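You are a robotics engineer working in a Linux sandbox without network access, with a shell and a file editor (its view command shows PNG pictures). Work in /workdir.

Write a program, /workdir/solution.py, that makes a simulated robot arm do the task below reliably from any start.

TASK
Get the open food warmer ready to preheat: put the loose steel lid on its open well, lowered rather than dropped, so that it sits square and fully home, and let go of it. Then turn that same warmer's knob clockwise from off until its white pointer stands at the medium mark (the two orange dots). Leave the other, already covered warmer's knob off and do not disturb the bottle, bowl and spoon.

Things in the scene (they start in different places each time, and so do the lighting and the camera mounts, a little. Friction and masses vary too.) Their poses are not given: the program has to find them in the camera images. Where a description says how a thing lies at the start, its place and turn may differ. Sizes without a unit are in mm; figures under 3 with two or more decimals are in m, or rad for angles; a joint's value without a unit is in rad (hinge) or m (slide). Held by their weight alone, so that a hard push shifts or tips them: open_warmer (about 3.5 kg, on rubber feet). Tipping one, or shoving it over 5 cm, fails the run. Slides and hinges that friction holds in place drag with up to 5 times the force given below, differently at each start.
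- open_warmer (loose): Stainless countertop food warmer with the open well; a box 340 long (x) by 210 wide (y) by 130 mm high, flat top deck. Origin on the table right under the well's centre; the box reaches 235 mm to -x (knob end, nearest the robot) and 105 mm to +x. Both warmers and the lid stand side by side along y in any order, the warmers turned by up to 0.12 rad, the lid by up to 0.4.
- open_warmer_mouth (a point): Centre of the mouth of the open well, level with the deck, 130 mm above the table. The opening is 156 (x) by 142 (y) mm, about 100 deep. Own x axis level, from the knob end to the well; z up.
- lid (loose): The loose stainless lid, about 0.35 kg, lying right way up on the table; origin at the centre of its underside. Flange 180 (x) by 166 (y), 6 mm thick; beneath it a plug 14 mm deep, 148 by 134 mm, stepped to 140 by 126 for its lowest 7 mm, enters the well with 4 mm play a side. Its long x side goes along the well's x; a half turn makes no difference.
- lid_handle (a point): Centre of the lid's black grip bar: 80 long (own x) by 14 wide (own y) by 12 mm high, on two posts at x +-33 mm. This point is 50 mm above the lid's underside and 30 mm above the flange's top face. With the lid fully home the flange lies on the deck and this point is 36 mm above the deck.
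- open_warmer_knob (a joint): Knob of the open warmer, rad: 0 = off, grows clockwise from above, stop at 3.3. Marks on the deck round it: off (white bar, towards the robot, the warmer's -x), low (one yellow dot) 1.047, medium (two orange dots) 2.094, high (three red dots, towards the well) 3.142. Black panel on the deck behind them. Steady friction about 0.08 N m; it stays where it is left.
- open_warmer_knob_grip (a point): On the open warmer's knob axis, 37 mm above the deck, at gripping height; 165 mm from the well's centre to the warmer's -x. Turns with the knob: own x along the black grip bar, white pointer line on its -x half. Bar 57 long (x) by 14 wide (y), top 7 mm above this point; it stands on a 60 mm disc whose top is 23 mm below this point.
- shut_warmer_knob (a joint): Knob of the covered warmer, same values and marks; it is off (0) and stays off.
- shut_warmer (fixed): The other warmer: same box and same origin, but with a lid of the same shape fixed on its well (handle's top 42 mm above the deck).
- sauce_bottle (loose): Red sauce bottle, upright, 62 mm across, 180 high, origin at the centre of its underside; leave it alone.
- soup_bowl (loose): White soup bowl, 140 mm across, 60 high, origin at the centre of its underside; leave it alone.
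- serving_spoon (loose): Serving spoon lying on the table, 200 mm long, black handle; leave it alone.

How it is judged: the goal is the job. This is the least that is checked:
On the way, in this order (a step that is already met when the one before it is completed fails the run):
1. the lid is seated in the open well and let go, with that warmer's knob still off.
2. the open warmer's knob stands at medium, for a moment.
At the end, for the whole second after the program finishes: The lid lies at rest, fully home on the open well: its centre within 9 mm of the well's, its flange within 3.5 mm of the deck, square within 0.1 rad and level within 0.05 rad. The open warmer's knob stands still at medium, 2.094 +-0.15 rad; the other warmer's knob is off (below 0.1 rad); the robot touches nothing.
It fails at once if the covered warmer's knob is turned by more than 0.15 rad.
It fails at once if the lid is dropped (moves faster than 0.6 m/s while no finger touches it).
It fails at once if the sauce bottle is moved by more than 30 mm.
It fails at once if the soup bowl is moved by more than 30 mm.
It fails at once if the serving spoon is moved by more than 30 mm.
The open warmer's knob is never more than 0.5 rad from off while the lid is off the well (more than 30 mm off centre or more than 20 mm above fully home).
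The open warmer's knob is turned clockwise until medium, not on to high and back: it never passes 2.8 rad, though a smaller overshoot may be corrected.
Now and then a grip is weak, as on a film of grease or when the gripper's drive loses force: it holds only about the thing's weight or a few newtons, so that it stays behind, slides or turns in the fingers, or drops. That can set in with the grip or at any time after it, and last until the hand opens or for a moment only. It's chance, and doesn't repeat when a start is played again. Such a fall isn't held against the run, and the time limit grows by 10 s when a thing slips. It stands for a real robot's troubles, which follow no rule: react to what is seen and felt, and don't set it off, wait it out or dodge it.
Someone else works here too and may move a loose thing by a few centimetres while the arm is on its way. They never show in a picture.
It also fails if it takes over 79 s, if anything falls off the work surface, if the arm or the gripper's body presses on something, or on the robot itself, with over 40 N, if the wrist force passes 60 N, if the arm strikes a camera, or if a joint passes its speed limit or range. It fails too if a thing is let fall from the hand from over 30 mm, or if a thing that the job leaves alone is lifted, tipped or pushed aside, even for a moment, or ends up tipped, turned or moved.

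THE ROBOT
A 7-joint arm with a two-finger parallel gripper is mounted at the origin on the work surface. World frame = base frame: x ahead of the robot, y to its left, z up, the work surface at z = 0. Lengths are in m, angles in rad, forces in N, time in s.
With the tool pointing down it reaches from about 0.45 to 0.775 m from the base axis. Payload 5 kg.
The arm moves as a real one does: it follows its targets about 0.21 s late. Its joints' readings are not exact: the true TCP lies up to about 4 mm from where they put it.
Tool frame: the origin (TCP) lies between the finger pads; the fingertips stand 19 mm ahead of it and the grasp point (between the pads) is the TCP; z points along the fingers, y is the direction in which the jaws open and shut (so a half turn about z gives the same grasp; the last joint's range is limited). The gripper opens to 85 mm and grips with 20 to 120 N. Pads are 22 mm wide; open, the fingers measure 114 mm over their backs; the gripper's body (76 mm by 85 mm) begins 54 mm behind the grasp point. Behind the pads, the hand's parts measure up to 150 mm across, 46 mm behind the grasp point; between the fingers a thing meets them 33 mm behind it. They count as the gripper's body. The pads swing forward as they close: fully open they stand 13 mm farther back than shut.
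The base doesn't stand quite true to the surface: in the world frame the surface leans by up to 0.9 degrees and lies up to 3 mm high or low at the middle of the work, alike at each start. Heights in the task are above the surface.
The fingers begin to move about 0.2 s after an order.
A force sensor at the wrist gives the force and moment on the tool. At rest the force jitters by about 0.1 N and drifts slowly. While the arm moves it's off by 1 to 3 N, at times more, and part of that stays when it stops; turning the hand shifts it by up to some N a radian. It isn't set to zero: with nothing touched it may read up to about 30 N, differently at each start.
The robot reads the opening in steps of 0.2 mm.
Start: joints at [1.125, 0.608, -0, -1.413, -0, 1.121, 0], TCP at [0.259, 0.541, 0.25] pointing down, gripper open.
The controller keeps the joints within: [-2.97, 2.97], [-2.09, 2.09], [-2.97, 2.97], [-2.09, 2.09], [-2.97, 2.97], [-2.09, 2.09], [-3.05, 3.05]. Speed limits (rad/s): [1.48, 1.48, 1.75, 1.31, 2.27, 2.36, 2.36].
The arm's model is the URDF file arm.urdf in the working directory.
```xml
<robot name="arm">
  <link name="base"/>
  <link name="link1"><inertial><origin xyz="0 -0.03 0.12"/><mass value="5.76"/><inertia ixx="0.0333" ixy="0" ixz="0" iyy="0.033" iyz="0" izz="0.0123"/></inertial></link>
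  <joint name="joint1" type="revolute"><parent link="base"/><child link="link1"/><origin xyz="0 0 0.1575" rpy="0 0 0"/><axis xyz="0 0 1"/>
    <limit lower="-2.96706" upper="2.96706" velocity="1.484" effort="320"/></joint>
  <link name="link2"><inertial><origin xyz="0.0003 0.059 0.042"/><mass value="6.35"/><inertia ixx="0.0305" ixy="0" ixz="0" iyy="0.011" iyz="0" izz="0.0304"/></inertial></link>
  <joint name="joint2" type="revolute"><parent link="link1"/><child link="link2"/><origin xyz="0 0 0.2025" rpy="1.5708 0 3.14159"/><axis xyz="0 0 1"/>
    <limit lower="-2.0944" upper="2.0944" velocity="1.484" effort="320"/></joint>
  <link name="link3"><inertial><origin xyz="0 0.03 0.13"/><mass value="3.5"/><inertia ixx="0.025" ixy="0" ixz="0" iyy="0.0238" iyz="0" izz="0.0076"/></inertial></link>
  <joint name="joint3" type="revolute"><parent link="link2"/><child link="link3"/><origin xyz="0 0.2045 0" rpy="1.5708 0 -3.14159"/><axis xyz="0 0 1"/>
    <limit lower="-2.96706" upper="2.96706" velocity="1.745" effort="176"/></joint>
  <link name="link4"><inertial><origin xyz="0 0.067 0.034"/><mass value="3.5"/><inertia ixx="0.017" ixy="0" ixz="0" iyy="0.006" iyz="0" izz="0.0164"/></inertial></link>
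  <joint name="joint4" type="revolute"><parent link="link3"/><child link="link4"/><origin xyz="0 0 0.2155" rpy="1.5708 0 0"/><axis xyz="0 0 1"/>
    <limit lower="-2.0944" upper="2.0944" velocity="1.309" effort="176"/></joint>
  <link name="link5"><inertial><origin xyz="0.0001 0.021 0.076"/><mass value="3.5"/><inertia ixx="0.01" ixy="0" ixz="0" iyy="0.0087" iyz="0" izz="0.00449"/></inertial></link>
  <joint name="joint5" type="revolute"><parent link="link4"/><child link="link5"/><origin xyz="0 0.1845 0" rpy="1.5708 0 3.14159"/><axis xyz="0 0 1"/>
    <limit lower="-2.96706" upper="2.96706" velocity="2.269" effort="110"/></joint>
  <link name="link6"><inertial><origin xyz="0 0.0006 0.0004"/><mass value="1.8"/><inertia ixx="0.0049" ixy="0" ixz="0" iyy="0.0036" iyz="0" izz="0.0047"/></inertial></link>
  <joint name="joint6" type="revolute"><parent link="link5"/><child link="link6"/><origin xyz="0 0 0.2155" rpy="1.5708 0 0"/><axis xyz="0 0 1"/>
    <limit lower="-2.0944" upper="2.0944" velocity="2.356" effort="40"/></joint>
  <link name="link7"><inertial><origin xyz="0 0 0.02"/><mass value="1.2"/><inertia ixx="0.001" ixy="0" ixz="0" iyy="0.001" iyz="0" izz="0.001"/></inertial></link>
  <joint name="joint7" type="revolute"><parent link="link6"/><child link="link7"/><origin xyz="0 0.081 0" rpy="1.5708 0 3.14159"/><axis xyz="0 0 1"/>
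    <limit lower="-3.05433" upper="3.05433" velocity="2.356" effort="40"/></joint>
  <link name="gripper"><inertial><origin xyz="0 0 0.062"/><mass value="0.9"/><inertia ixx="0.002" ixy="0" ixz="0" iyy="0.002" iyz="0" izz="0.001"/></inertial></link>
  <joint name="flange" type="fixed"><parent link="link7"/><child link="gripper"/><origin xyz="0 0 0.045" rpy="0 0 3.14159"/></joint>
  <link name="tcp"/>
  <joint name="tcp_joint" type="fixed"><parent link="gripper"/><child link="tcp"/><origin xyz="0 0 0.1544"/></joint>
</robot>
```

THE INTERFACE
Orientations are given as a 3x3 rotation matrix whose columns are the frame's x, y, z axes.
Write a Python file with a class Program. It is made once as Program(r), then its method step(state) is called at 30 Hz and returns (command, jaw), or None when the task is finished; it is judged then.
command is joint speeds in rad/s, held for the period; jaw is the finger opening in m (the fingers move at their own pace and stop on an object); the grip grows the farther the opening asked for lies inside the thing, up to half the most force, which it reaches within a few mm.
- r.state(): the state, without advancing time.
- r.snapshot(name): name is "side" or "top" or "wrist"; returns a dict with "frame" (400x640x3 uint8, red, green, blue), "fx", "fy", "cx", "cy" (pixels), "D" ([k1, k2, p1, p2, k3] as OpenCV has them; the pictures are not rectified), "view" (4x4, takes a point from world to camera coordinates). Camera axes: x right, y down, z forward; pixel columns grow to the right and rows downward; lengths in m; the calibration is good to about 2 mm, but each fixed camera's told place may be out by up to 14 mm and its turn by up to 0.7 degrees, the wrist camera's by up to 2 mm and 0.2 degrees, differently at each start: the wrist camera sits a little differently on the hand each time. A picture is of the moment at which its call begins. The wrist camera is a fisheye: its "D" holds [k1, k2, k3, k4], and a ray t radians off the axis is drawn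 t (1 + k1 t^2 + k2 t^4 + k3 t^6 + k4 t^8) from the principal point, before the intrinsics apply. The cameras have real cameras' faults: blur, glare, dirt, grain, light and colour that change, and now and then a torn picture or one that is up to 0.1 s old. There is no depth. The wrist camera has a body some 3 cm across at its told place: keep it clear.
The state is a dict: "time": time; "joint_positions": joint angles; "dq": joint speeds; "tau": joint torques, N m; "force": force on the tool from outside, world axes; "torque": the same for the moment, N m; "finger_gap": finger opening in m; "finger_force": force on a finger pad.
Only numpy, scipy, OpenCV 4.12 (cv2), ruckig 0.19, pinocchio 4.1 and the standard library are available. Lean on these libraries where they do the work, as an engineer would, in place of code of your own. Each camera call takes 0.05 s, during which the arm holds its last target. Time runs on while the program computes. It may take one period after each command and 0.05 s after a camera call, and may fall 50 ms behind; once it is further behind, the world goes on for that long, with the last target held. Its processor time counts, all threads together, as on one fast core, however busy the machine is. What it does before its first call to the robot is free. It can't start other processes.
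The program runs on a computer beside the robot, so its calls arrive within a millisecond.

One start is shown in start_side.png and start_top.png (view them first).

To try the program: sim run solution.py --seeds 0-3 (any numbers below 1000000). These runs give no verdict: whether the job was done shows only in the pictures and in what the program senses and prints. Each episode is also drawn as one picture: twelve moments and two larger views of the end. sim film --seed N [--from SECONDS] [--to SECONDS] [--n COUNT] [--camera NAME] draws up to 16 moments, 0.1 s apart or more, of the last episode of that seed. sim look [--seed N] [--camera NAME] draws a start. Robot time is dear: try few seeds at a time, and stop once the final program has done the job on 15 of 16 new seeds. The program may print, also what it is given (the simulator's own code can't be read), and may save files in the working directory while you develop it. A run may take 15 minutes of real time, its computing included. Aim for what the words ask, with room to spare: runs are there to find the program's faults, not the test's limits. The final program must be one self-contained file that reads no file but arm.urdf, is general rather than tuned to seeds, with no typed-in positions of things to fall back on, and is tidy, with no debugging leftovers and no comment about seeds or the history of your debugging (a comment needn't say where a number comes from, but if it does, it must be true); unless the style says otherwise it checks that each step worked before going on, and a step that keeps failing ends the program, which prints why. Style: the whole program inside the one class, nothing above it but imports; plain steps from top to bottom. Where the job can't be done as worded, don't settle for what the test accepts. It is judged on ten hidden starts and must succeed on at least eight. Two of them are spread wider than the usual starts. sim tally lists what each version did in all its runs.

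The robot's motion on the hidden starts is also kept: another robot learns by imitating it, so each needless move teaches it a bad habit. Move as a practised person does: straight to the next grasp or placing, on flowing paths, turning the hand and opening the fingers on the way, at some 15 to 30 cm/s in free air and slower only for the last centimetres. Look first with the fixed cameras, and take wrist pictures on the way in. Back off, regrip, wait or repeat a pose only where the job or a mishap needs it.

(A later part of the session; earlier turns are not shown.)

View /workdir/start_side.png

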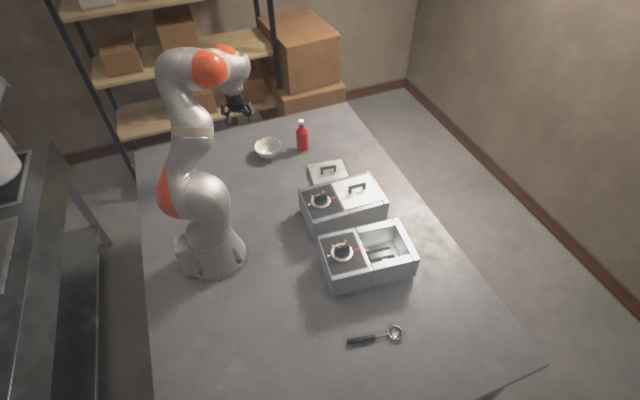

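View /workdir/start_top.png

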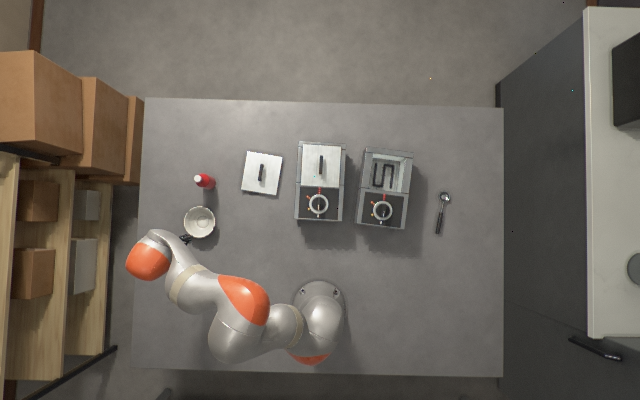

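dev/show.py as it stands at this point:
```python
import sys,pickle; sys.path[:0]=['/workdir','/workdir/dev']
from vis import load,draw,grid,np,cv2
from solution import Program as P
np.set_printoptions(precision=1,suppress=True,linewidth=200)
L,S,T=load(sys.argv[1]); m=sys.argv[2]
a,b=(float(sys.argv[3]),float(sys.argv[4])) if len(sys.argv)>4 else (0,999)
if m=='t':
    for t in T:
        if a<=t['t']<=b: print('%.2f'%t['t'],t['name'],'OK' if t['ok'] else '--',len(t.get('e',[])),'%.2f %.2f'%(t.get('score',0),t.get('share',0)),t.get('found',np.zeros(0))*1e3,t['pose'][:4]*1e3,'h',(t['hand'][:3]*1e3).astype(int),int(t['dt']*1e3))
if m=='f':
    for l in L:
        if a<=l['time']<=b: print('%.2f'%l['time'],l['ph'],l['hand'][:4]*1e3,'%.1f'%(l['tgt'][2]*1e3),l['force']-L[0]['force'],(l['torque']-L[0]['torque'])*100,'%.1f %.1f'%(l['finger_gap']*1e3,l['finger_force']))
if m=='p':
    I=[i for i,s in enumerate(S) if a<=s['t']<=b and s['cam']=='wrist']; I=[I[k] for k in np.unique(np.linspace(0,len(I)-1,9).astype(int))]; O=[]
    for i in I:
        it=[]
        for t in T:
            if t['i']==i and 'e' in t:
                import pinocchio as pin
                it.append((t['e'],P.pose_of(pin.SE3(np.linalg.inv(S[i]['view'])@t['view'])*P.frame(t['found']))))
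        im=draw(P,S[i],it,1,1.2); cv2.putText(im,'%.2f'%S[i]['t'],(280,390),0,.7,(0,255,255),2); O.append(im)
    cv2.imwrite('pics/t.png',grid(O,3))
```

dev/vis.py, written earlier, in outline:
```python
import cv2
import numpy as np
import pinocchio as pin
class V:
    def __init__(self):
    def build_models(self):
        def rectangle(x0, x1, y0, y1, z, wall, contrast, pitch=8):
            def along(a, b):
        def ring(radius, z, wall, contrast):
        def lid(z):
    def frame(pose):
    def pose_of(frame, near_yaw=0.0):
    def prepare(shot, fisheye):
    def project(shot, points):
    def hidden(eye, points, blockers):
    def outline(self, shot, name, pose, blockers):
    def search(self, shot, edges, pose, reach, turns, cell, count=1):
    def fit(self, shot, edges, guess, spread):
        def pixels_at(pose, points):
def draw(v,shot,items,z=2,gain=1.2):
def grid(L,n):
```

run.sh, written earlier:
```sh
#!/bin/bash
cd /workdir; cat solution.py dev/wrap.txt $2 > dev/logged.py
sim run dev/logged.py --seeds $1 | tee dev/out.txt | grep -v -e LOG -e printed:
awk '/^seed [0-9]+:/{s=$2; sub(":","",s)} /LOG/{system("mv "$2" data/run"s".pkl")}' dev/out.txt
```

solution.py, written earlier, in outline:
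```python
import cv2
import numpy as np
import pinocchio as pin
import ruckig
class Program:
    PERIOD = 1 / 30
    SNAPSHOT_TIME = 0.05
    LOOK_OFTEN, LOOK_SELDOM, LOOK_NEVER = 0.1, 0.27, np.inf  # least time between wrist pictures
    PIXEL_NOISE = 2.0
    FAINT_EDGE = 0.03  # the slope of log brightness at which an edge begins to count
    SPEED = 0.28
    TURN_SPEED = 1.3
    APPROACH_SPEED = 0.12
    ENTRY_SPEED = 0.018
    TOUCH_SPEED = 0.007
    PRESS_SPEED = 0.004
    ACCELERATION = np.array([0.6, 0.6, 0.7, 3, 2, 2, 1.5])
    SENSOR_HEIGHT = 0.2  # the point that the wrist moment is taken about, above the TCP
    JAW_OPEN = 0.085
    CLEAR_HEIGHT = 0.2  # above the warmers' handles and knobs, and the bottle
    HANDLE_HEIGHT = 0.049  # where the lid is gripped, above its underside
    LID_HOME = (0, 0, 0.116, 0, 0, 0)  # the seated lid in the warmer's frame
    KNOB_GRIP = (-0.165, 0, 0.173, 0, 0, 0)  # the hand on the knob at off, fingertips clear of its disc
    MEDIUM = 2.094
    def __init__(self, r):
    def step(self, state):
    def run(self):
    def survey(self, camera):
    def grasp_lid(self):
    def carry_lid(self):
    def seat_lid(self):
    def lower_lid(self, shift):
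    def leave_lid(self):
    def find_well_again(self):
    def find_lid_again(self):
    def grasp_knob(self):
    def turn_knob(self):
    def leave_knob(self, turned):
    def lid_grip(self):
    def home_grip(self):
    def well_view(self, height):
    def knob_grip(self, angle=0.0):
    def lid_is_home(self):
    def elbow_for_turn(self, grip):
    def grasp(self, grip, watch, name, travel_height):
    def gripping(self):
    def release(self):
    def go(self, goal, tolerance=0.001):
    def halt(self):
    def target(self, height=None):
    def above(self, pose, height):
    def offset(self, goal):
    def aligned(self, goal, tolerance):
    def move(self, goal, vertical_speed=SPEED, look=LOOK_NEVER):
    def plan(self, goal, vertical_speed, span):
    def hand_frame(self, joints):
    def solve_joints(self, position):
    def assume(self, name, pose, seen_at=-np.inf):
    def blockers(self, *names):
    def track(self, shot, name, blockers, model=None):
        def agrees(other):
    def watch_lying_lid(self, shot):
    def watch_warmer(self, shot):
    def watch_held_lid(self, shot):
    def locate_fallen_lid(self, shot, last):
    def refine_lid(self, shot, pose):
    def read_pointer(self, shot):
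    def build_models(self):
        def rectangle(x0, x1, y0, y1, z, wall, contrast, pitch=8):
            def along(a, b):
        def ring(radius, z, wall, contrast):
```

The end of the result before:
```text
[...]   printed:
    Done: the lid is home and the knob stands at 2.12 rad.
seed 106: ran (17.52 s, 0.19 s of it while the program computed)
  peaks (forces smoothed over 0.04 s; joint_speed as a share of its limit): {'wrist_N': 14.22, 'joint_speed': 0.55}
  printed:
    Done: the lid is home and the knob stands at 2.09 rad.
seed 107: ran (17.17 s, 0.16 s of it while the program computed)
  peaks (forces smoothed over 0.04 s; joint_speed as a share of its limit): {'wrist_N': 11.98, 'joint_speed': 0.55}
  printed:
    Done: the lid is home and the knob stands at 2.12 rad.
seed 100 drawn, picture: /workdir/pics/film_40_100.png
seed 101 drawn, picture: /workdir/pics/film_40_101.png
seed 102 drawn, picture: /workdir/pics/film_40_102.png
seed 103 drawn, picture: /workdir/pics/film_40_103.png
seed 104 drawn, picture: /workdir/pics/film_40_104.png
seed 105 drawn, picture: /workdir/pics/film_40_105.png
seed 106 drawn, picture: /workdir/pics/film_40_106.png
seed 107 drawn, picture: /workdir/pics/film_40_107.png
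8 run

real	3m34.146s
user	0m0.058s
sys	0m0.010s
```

```bash
cd /workdir; cat > dev/err.txt <<'E'
    def tamper(s,o): return None if s.phase()=='find_well_again' else o
E
dev/run.sh 103 dev/err.txt; python3 dev/show.py 103 t 3 14; python3 dev/show.py 103 p 4.5 12
```

View /workdir/pics/t.png

```text
seed 103: ran (17.34 s, 0.21 s of it while the program computed)
  peaks (forces smoothed over 0.04 s; joint_speed as a share of its limit): {'wrist_N': 16.37, 'joint_speed': 0.64}; upsets: ['lid was moved 18 mm at 3.0 s']
    0.0 grasp_lid; 5.0 carry_lid; 9.1 seat_lid; halt h=7.8 held [ -0.1   0.4 -49.   -3.   -0.   -0. ]; halt h=6.9 held [ -0.1   0.4 -49.   -3.   -0.   -0. ]; halt h=7.6 held [ -0.1   0.4 -49.   -3.   -0.   -0. ]; halt h=6.8 held [ -0.1   0.4 -49.   -3.   -0.   -0. ]; halt h=10.6 held [ -0.1   0.4 -49.   -3.   -0.   -0. ]; halt h=7.0 held [ -0.1   0.4 -49.   -3.   -0.   -0. ]; Lid: it does not sink into the well.
    16.0 find_well_again; 
seed 103 drawn, picture: /workdir/pics/film_41_103.png
1 run
3.01 lid -- 134 0.92 0.93 [ 659.   -70.    -2.6 1732.5   -0.5   -0.2] [ 658.9  -51.7   -2.6 1732.3] h [622  30 249] 23
3.01 open -- 0 0.00 0.00 [] [ 543.  -372.8   -0.    95.2] h [622  30 249] 0
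3.16 lid OK 125 0.86 0.94 [ 659.5  -70.1   -2.8 1734.2   -0.2    1. ] [ 659.5  -70.1   -2.8 1734.2] h [642   0 247] 26
3.16 open -- 0 0.00 0.00 [] [ 543.  -372.8   -0.    95.2] h [642   0 247] 0
3.31 lid OK 124 0.94 0.97 [ 660.   -70.3   -3.6 1736.3   -1.7    4.7] [ 660.   -70.2   -3.4 1736.4] h [654 -25 236] 23
3.31 open -- 0 0.00 0.00 [] [ 543.  -372.8   -0.    95.2] h [654 -25 236] 0
3.46 lid OK 124 0.94 0.98 [ 660.3  -70.2   -3.6 1736.5   -1.1    5.6] [ 660.3  -70.2   -3.5 1736.5] h [658 -44 213] 19
3.46 open -- 0 0.00 0.00 [] [ 543.  -372.8   -0.    95.2] h [658 -44 213] 0
3.61 lid OK 125 0.94 0.98 [ 660.3  -70.    -2.6 1736.    -1.9    4.7] [ 660.3  -70.1   -3.  1736.3] h [660 -59 178] 19
3.61 open -- 0 0.00 0.00 [] [ 543.  -372.8   -0.    95.2] h [660 -59 178] 0
3.76 lid OK 118 0.91 0.93 [ 660.4  -70.1   -1.9 1735.2   -2.1    6.2] [ 660.5  -70.1   -2.4 1735.8] h [660 -67 138] 23
3.91 lid OK 114 0.86 0.75 [ 660.5  -70.1   -1.6 1733.6   -2.     5. ] [ 660.5  -70.2   -1.9 1734.5] h [660 -69 104] 20
4.06 lid OK 92 0.80 0.72 [ 660.6  -70.1   -1.7 1732.    -1.7    5.2] [ 660.6  -70.1   -1.9 1733.2] h [660 -69  82] 24
4.21 lid OK 87 0.77 0.77 [ 660.6  -70.2   -1.5 1731.4   -2.     5.6] [ 660.6  -70.1   -1.7 1732.4] h [660 -70  65] 16
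5.99 open -- 0 0.00 0.00 [] [ 543.  -372.8   -0.    95.2] h [661 -70 197] 3
6.14 open -- 0 0.00 0.00 [] [ 543.  -372.8   -0.    95.2] h [656 -74 226] 0
6.29 open -- 0 0.00 0.00 [] [ 543.  -372.8   -0.    95.2] h [647 -89 242] 0
6.44 open -- 0 0.00 0.00 [] [ 543.  -372.8   -0.    95.2] h [ 635 -117  247] 0
6.59 open -- 0 0.00 0.00 [] [ 543.  -372.8   -0.    95.2] h [ 624 -153  248] 0
6.74 open -- 0 0.00 0.00 [] [ 543.  -372.8   -0.    95.2] h [ 612 -191  248] 0
6.89 open -- 0 0.00 0.00 [] [ 543.  -372.8   -0.    95.2] h [ 600 -230  248] 0
7.04 open -- 0 0.00 0.00 [] [ 543.  -372.8   -0.    95.2] h [ 585 -267  248] 0
7.19 open -- 0 0.00 0.00 [] [ 543.  -372.8   -0.    95.2] h [ 563 -296  248] 0
7.34 open -- 0 0.00 0.00 [] [ 543.  -372.8   -0.    95.2] h [ 532 -318  248] 0
7.49 open -- 0 0.00 0.00 [] [ 543.  -372.8   -0.    95.2] h [ 498 -338  248] 0
7.64 open -- 59 0.48 0.71 [ 536.5 -369.3   -0.2   46.2    0.5    0.8] [ 543.  -372.8   -0.    95.2] h [ 467 -356  248] 15
7.79 open OK 75 0.51 0.99 [ 539.1 -373.5   -4.5   71.     2.2    2.5] [ 539.  -373.5   -4.4   71.3] h [ 446 -372  248] 16
7.94 open OK 88 0.64 0.98 [ 540.4 -372.6   -5.5   68.2    3.     2.3] [ 539.9 -372.8   -5.    69.2] h [ 437 -380  248] 23
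8.09 open OK 89 0.64 0.96 [ 540.8 -372.3   -5.6   67.8    2.9    1.8] [ 540.3 -372.5   -5.2   68.8] h [ 436 -381  248] 19
8.24 open OK 79 0.62 0.99 [ 541.6 -372.1   -5.6   67.9    3.1    1.9] [ 541.  -372.2   -5.3   68.7] h [ 446 -381  248] 19
8.39 open OK 63 0.57 0.86 [ 541.9 -372.4   -5.5   74.1    3.3    2.1] [ 541.6 -372.2   -5.3   70.3] h [ 468 -380  249] 11
8.54 open OK 51 0.56 0.78 [ 541.4 -373.3   -5.    84.4    3.2    1.7] [ 541.4 -372.5   -5.3   74.9] h [ 497 -378  249] 16
8.69 open OK 24 0.74 0.96 [ 541.7 -372.    -5.2   72.8    2.9    2.2] [ 541.7 -372.4   -5.3   74.5] h [ 522 -376  243] 12
8.84 open OK 21 0.79 1.00 [ 540.8 -372.4   -5.3   72.8    3.     1.9] [ 541.  -372.4   -5.3   73.7] h [ 535 -375  226] 11
8.99 open OK 21 0.59 1.00 [ 540.7 -372.4   -5.3   72.6    3.     1.9] [ 540.7 -372.4   -5.3   73.2] h [ 540 -374  204] 12
9.14 open OK 21 0.54 1.00 [ 540.7 -372.4   -5.3   72.9    3.     1.9] [ 540.7 -372.4   -5.3   73. ] h [ 541 -373  188] 7
9.29 open OK 35 0.55 0.94 [ 540.6 -370.2   -4.9   74.1    3.1    0.9] [ 540.6 -370.6   -5.    73.6] h [ 541 -373  182] 16
9.44 open OK 35 0.55 0.94 [ 540.7 -370.    -4.8   74.1    3.2    0.5] [ 540.6 -370.2   -4.9   73.9] h [ 541 -373  179] 7
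9.59 open OK 35 0.55 0.97 [ 540.7 -369.9   -4.8   74.     3.2    0.4] [ 540.6 -370.    -4.9   74. ] h [ 541 -372  176] 7
9.74 open OK 46 0.51 0.96 [ 541.1 -368.5   -7.2   73.7    3.2    1. ] [ 540.8 -369.1   -6.    74.1] h [ 540 -371  173] 15
9.89 open OK 45 0.55 0.98 [ 541.3 -367.7   -8.4   73.     3.     1.9] [ 540.9 -368.5   -6.7   73.8] h [ 540 -370  171] 12
```

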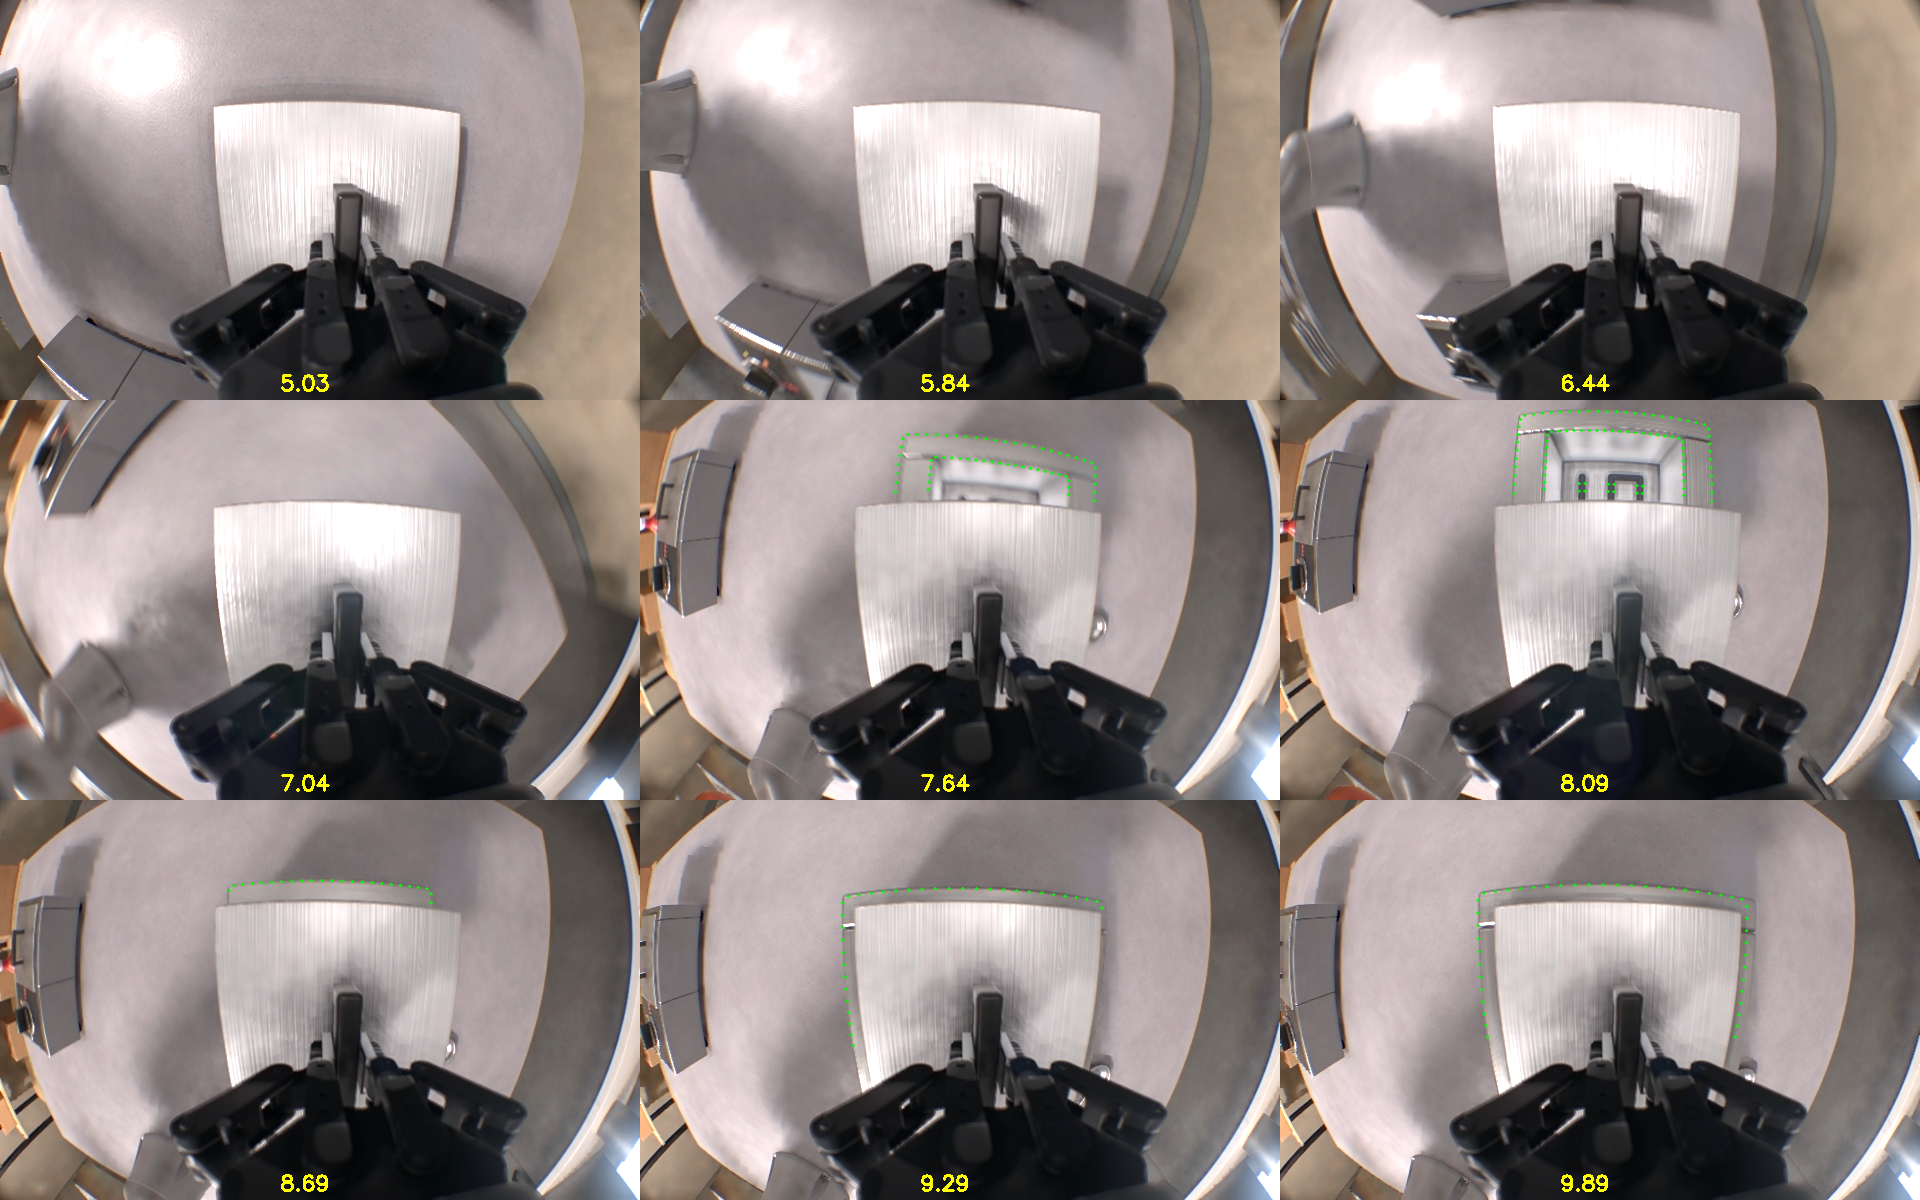

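```bash
cd /workdir; python3 dev/show.py 103 f 10 16 | awk 'NR%3==0'; cat > dev/t5.py <<'E'
import sys; sys.path[:0]=['/workdir','/workdir/dev']
from vis import *
from solution import Program as P
np.set_printoptions(precision=1,suppress=True,linewidth=200)
for n in (0,2,3,8,9,10,11,12,13,14,15):
    L,S,T=load(n); a=[l for l in L if l['ph']=='carry_lid'][0]['pose']; b=[l for l in L if l['ph']=='leave_lid'][3]; c=[l for l in L if l['ph'] in('leave_lid','grasp_knob')]
    c=[l for l in c if l['time']<b['time']+2.6][-1]['pose']['open']
    s=[l for l in L if l['ph']=='seat_lid'][0]['pose']['open']
    print(n,'lid',a['lid'][:3]*1e3,'well',c[:2]*1e3,'touch z %.1f'%((b['hand'][2]+b['pose']['held'][2]-.116)*1e3),'vis z: carry %.1f seat %.1f panel %.1f'%(s[2]*1e3,b['pose']['open'][2]*1e3,c[2]*1e3),c[4:]*1e3)
L,S,T=load(103); O=[]
for t in T:
    if round(t['t'],2) in(8.09,9.89):
        O+=[draw(P,S[t['i']],it,4,1)[0:800,700:1980] for it in ([],[(t['e'],t['found'])])]
cv2.imwrite('pics/t.png',grid(O,2))
E
python3 dev/t5.py
```

View /workdir/pics/t.png

```text
10.07 seat_lid [ 541.1 -370.2  167.8   76.9] 163.7 [ 0.2 -0.  -3.4] [-29.1  19.7   6.4] 13.0 58.4
10.18 seat_lid [ 541.2 -369.8  166.    76.9] 166.0 [ 0.6 -0.2 -0.1] [-53.3  32.2   9. ] 13.0 58.8
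10.28 seat_lid [ 541.4 -369.7  165.2   76.9] 165.1 [-2.1  0.6 12.7] [-29.9  96.9   9. ] 13.0 60.7
10.38 seat_lid [ 541.3 -369.7  165.2   76.9] 167.2 [-1.2  0.8  5.7] [-39.3  76.4   9. ] 13.0 59.7
10.47 seat_lid [ 541.6 -369.5  165.5   76.8] 169.2 [-1.  -0.5 -0.2] [-57.9  64.6   5.7] 13.0 59.0
10.57 seat_lid [ 542.8 -369.1  166.9   76.8] 169.2 [-0.2 -0.  -2.4] [-40.2  31.5   4.8] 13.0 58.6
10.68 seat_lid [ 543.8 -368.6  168.    76.9] 169.2 [-0.3 -0.5 -3.4] [-40.   21.    2.8] 13.0 58.4
10.78 seat_lid [ 544.3 -368.5  168.6   76.8] 168.9 [-0.3 -0.9 -3.6] [-51.7  21.6   2. ] 13.0 58.4
10.88 seat_lid [ 544.5 -368.4  168.9   76.8] 167.1 [-0.4 -1.4 -3.4] [-59.2  24.1   1.8] 13.0 58.4
10.97 seat_lid [ 544.6 -368.4  168.4   76.7] 165.3 [-0.2 -1.9 -2.9] [-67.   18.1   1.2] 13.0 58.5
11.07 seat_lid [ 544.6 -368.4  167.3   76.7] 163.5 [-0.2 -1.2 -2.8] [-58.4  20.9   1.1] 13.0 58.6
11.18 seat_lid [ 544.7 -368.3  165.8   76.9] 165.8 [ 0.2 -0.2  0.5] [-52.8  37.4   4.7] 13.0 58.9
11.28 seat_lid [ 544.8 -368.4  165.1   76.9] 165.1 [-2.3  1.6 15.7] [-14.1 102.2   7.3] 13.0 61.0
11.38 seat_lid [ 544.8 -368.4  165.2   76.9] 167.1 [-1.4  1.   7.8] [-33.1  80.3   6.7] 13.0 60.1
11.47 seat_lid [ 545.  -368.2  165.4   76.8] 169.2 [-1.  -1.6 -0.2] [-82.7  64.9   2.1] 13.0 59.0
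11.57 seat_lid [ 545.6 -367.7  166.6   76.3] 169.2 [-6.9 -7.5 -5.4] [-214.6  177.9    3. ] 13.0 58.4
11.68 seat_lid [ 546.1 -367.3  167.8   76.1] 169.2 [-7.5 -7.4 -5.8] [-205.7  202.4    7.2] 13.0 58.4
11.78 seat_lid [ 546.4 -367.   168.4   76.2] 169.2 [-7.8 -7.3 -5.6] [-204.5  209.2   10.1] 13.0 58.4
11.88 seat_lid [ 546.5 -366.8  168.7   76.2] 169.2 [-7.9 -7.5 -5.6] [-205.4  212.3   11.8] 13.0 58.4
11.97 seat_lid [ 546.6 -366.8  168.8   76.2] 169.2 [-8.  -7.3 -5.6] [-205.6  213.9   13.1] 13.0 58.4
12.07 seat_lid [ 546.6 -366.8  168.8   76.2] 169.2 [-8.  -7.6 -5.6] [-205.   214.2   12.5] 13.0 58.4
12.18 seat_lid [ 546.6 -366.8  168.9   76.1] 169.2 [-8.3 -7.3 -5.8] [-206.   215.    11.4] 13.0 58.4
12.28 seat_lid [ 546.6 -366.8  168.9   76.2] 169.2 [-8.1 -7.4 -5.8] [-206.5  215.2   12.4] 13.0 58.4
12.38 seat_lid [ 546.6 -366.8  168.9   76.1] 169.2 [-8.1 -7.5 -5.7] [-206.5  214.8   12.3] 13.0 58.4
12.47 seat_lid [ 546.6 -366.8  168.9   76.1] 169.2 [-8.1 -7.6 -5.7] [-207.1  213.2   12.4] 13.0 58.4
12.57 seat_lid [ 546.6 -366.8  168.9   76.1] 169.2 [-8.1 -7.6 -5.7] [-207.   213.8   12.3] 13.0 58.4
12.68 seat_lid [ 546.6 -366.8  168.9   76.1] 169.2 [-8.  -7.5 -5.7] [-207.1  214.7   12.6] 13.0 58.4
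12.78 seat_lid [ 546.6 -366.8  168.9   76.2] 169.2 [-8.1 -7.4 -5.7] [-207.4  214.8   12.4] 13.0 58.4
12.88 seat_lid [ 546.6 -366.8  168.9   76.1] 169.2 [-8.1 -7.5 -5.8] [-206.5  214.3   12. ] 13.0 58.4
12.97 seat_lid [ 546.6 -366.8  168.9   76.1] 169.2 [-8.2 -7.5 -5.9] [-207.1  214.    11.9] 13.0 58.4
13.07 seat_lid [ 546.6 -366.8  168.9   76.1] 169.2 [-8.1 -7.4 -5.9] [-206.9  215.    10.8] 13.0 58.4
13.18 seat_lid [ 546.6 -366.8  168.9   76.1] 169.2 [-8.1 -7.3 -5.7] [-206.9  214.3   12.7] 13.0 58.4
13.28 seat_lid [ 546.6 -366.8  168.9   76.1] 169.2 [-8.1 -7.5 -5.8] [-206.5  215.3   12.4] 13.0 58.4
13.38 seat_lid [ 546.6 -366.8  168.9   76.1] 169.2 [-8.  -7.4 -5.8] [-206.8  214.1   12.2] 13.0 58.4
13.47 seat_lid [ 546.6 -366.8  168.9   76.1] 169.2 [-8.  -7.5 -5.8] [-207.4  214.9   12.5] 13.0 58.4
13.57 seat_lid [ 546.6 -366.8  168.9   76.1] 169.2 [-8.  -7.4 -5.9] [-207.8  214.5   12.6] 13.0 58.4
13.68 seat_lid [ 546.6 -366.8  168.9   76.1] 169.2 [-8.  -7.4 -5.8] [-207.1  215.3   11.9] 13.0 58.4
13.78 seat_lid [ 546.6 -366.8  168.9   76.1] 169.2 [-8.1 -7.6 -5.8] [-206.9  215.    11.8] 13.0 58.4
13.88 seat_lid [ 546.6 -366.8  168.9   76.2] 169.2 [-8.  -7.5 -5.8] [-206.7  214.8   11.7] 13.0 58.4
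13.97 seat_lid [ 546.6 -366.8  168.9   76.1] 169.2 [-8.  -7.5 -5.9] [-207.1  214.4   11.9] 13.0 58.4
14.07 seat_lid [ 546.6 -366.8  168.9   76.1] 169.2 [-8.1 -7.4 -5.8] [-208.   214.8   11.9] 13.0 58.4
14.18 seat_lid [ 546.6 -366.8  168.9   76.1] 169.2 [-8.1 -7.4 -5.9] [-207.6  214.5   12.3] 13.0 58.4
14.28 seat_lid [ 546.6 -366.8  168.9   76.1] 169.2 [-8.2 -7.6 -5.9] [-207.   214.7   12.4] 13.0 58.4
14.38 seat_lid [ 546.6 -366.8  168.9   76.1] 167.7 [-8.1 -7.7 -5.4] [-207.3  213.8   11.6] 13.0 58.4
14.47 seat_lid [ 546.6 -366.8  168.6   76.1] 168.7 [-9.9 -8.3 -1.5] [-218.9  248.4   11.1] 13.0 59.0
14.57 seat_lid [ 546.4 -367.   168.3   75.8] 168.3 [-7.7 -7.4 -2.1] [-190.5  202.6   11.2] 13.0 58.9
14.68 seat_lid [ 546.4 -367.   168.3   75.9] 167.9 [-8.4 -7.6 -2.1] [-199.   211.    10.8] 13.0 58.9
14.78 seat_lid [ 546.5 -366.9  168.2   76. ] 167.5 [-9.8 -8.2 -0.6] [-210.6  240.7   11. ] 13.0 59.1
14.88 seat_lid [ 546.5 -367.   167.9   75.9] 167.1 [-10.4  -8.6  -0.4] [-217.5  252.8   11.2] 13.0 59.1
14.97 seat_lid [ 546.5 -366.9  167.5   75.9] 166.7 [-10.6  -9.   -0.4] [-221.4  257.3   11.9] 13.0 59.1
15.07 seat_lid [ 546.5 -366.9  167.1   75.9] 166.3 [-10.8  -8.9  -0.4] [-221.6  261.    11.6] 13.0 59.2
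15.18 seat_lid [ 546.5 -366.9  166.7   75.9] 165.9 [-10.9  -8.8  -0. ] [-222.8  262.1   11.5] 13.0 59.2
15.28 seat_lid [ 546.5 -366.9  166.3   75.9] 165.5 [-11.2  -9.   -0.2] [-223.7  263.1   11.1] 13.0 59.2
15.38 seat_lid [ 546.5 -366.9  165.9   75.9] 165.1 [-11.1  -8.9  -0.4] [-224.   264.    10.6] 13.0 59.2
15.47 seat_lid [ 546.5 -367.   165.5   75.9] 164.7 [-11.1  -8.9   0.1] [-225.2  264.9   10.8] 13.0 59.2
15.57 seat_lid [ 546.5 -367.   165.2   75.9] 165.2 [-11.6  -8.7   4.9] [-218.2  275.8   10.5] 13.0 59.7
15.68 seat_lid [ 546.5 -367.1  165.2   75.8] 166.3 [-11.1  -6.4   8.6] [-171.8  266.9   10.3] 13.0 60.3
15.78 seat_lid [ 546.3 -367.2  165.3   76. ] 168.9 [-3.1 -4.2 -2.3] [-126.1  117.6    9.5] 13.0 59.0
15.88 seat_lid [ 545.7 -367.4  166.3   76.5] 169.2 [-0.1 -0.1 -1.9] [-48.3  31.3   8.5] 13.0 59.0
15.97 seat_lid [ 545.1 -367.7  167.8   76.7] 169.2 [-0.1 -0.5 -3.5] [-32.1  19.8   6.3] 13.0 58.8
0 lid [599.6 152.    0.8] well [ 505.5 -387.1] touch z 1.4 vis z: carry 1.3 seat -0.5 panel -0.1 [-3.9 12.6]
2 lid [ 531.2 -195.6    0. ] well [579.3 385.5] touch z -0.6 vis z: carry 1.5 seat -1.0 panel -1.0 [-6.   5.6]
3 lid [586.4 294.1  -0.5] well [598.7  -4.4] touch z 0.1 vis z: carry 1.7 seat -0.9 panel -0.9 [-2.7  8.9]
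8 lid [573.3 -79.2   0.9] well [516.7 256.8] touch z 2.7 vis z: carry 2.9 seat -0.4 panel -1.0 [-2.7  3.9]
9 lid [610.2 332.2  -0.6] well [ 674.9 -220.6] touch z -1.2 vis z: carry -3.2 seat -2.5 panel -2.0 [ 1.  11.5]
10 lid [628.4 346.8  -2.6] well [ 581.6 -173.9] touch z -1.2 vis z: carry -1.6 seat -2.6 panel -3.4 [ 3.1 12.4]
11 lid [591.1 -47.8  -1.8] well [562.5 269.7] touch z -0.6 vis z: carry 0.2 seat -1.2 panel -1.2 [-1.   0.4]
12 lid [519.7 350.1   3.1] well [ 612.7 -317.1] touch z 0.6 vis z: carry -0.1 seat -0.9 panel -1.3 [-2.1 15.6]
13 lid [566.2 328.4   1.7] well [ 668.1 -264.3] touch z -0.3 vis z: carry -1.0 seat -1.9 panel -1.2 [-1.1  5.3]
14 lid [687.1 199.6  -1. ] well [ 606.1 -110. ] touch z -1.2 vis z: carry -2.6 seat -3.0 panel -2.3 [ 1.2 10.1]
15 lid [559.8  33.5   2. ] well [525.9 330.4] touch z 1.6 vis z: carry 3.1 seat 0.4 panel 0.0 [-3.5 11.1]
```

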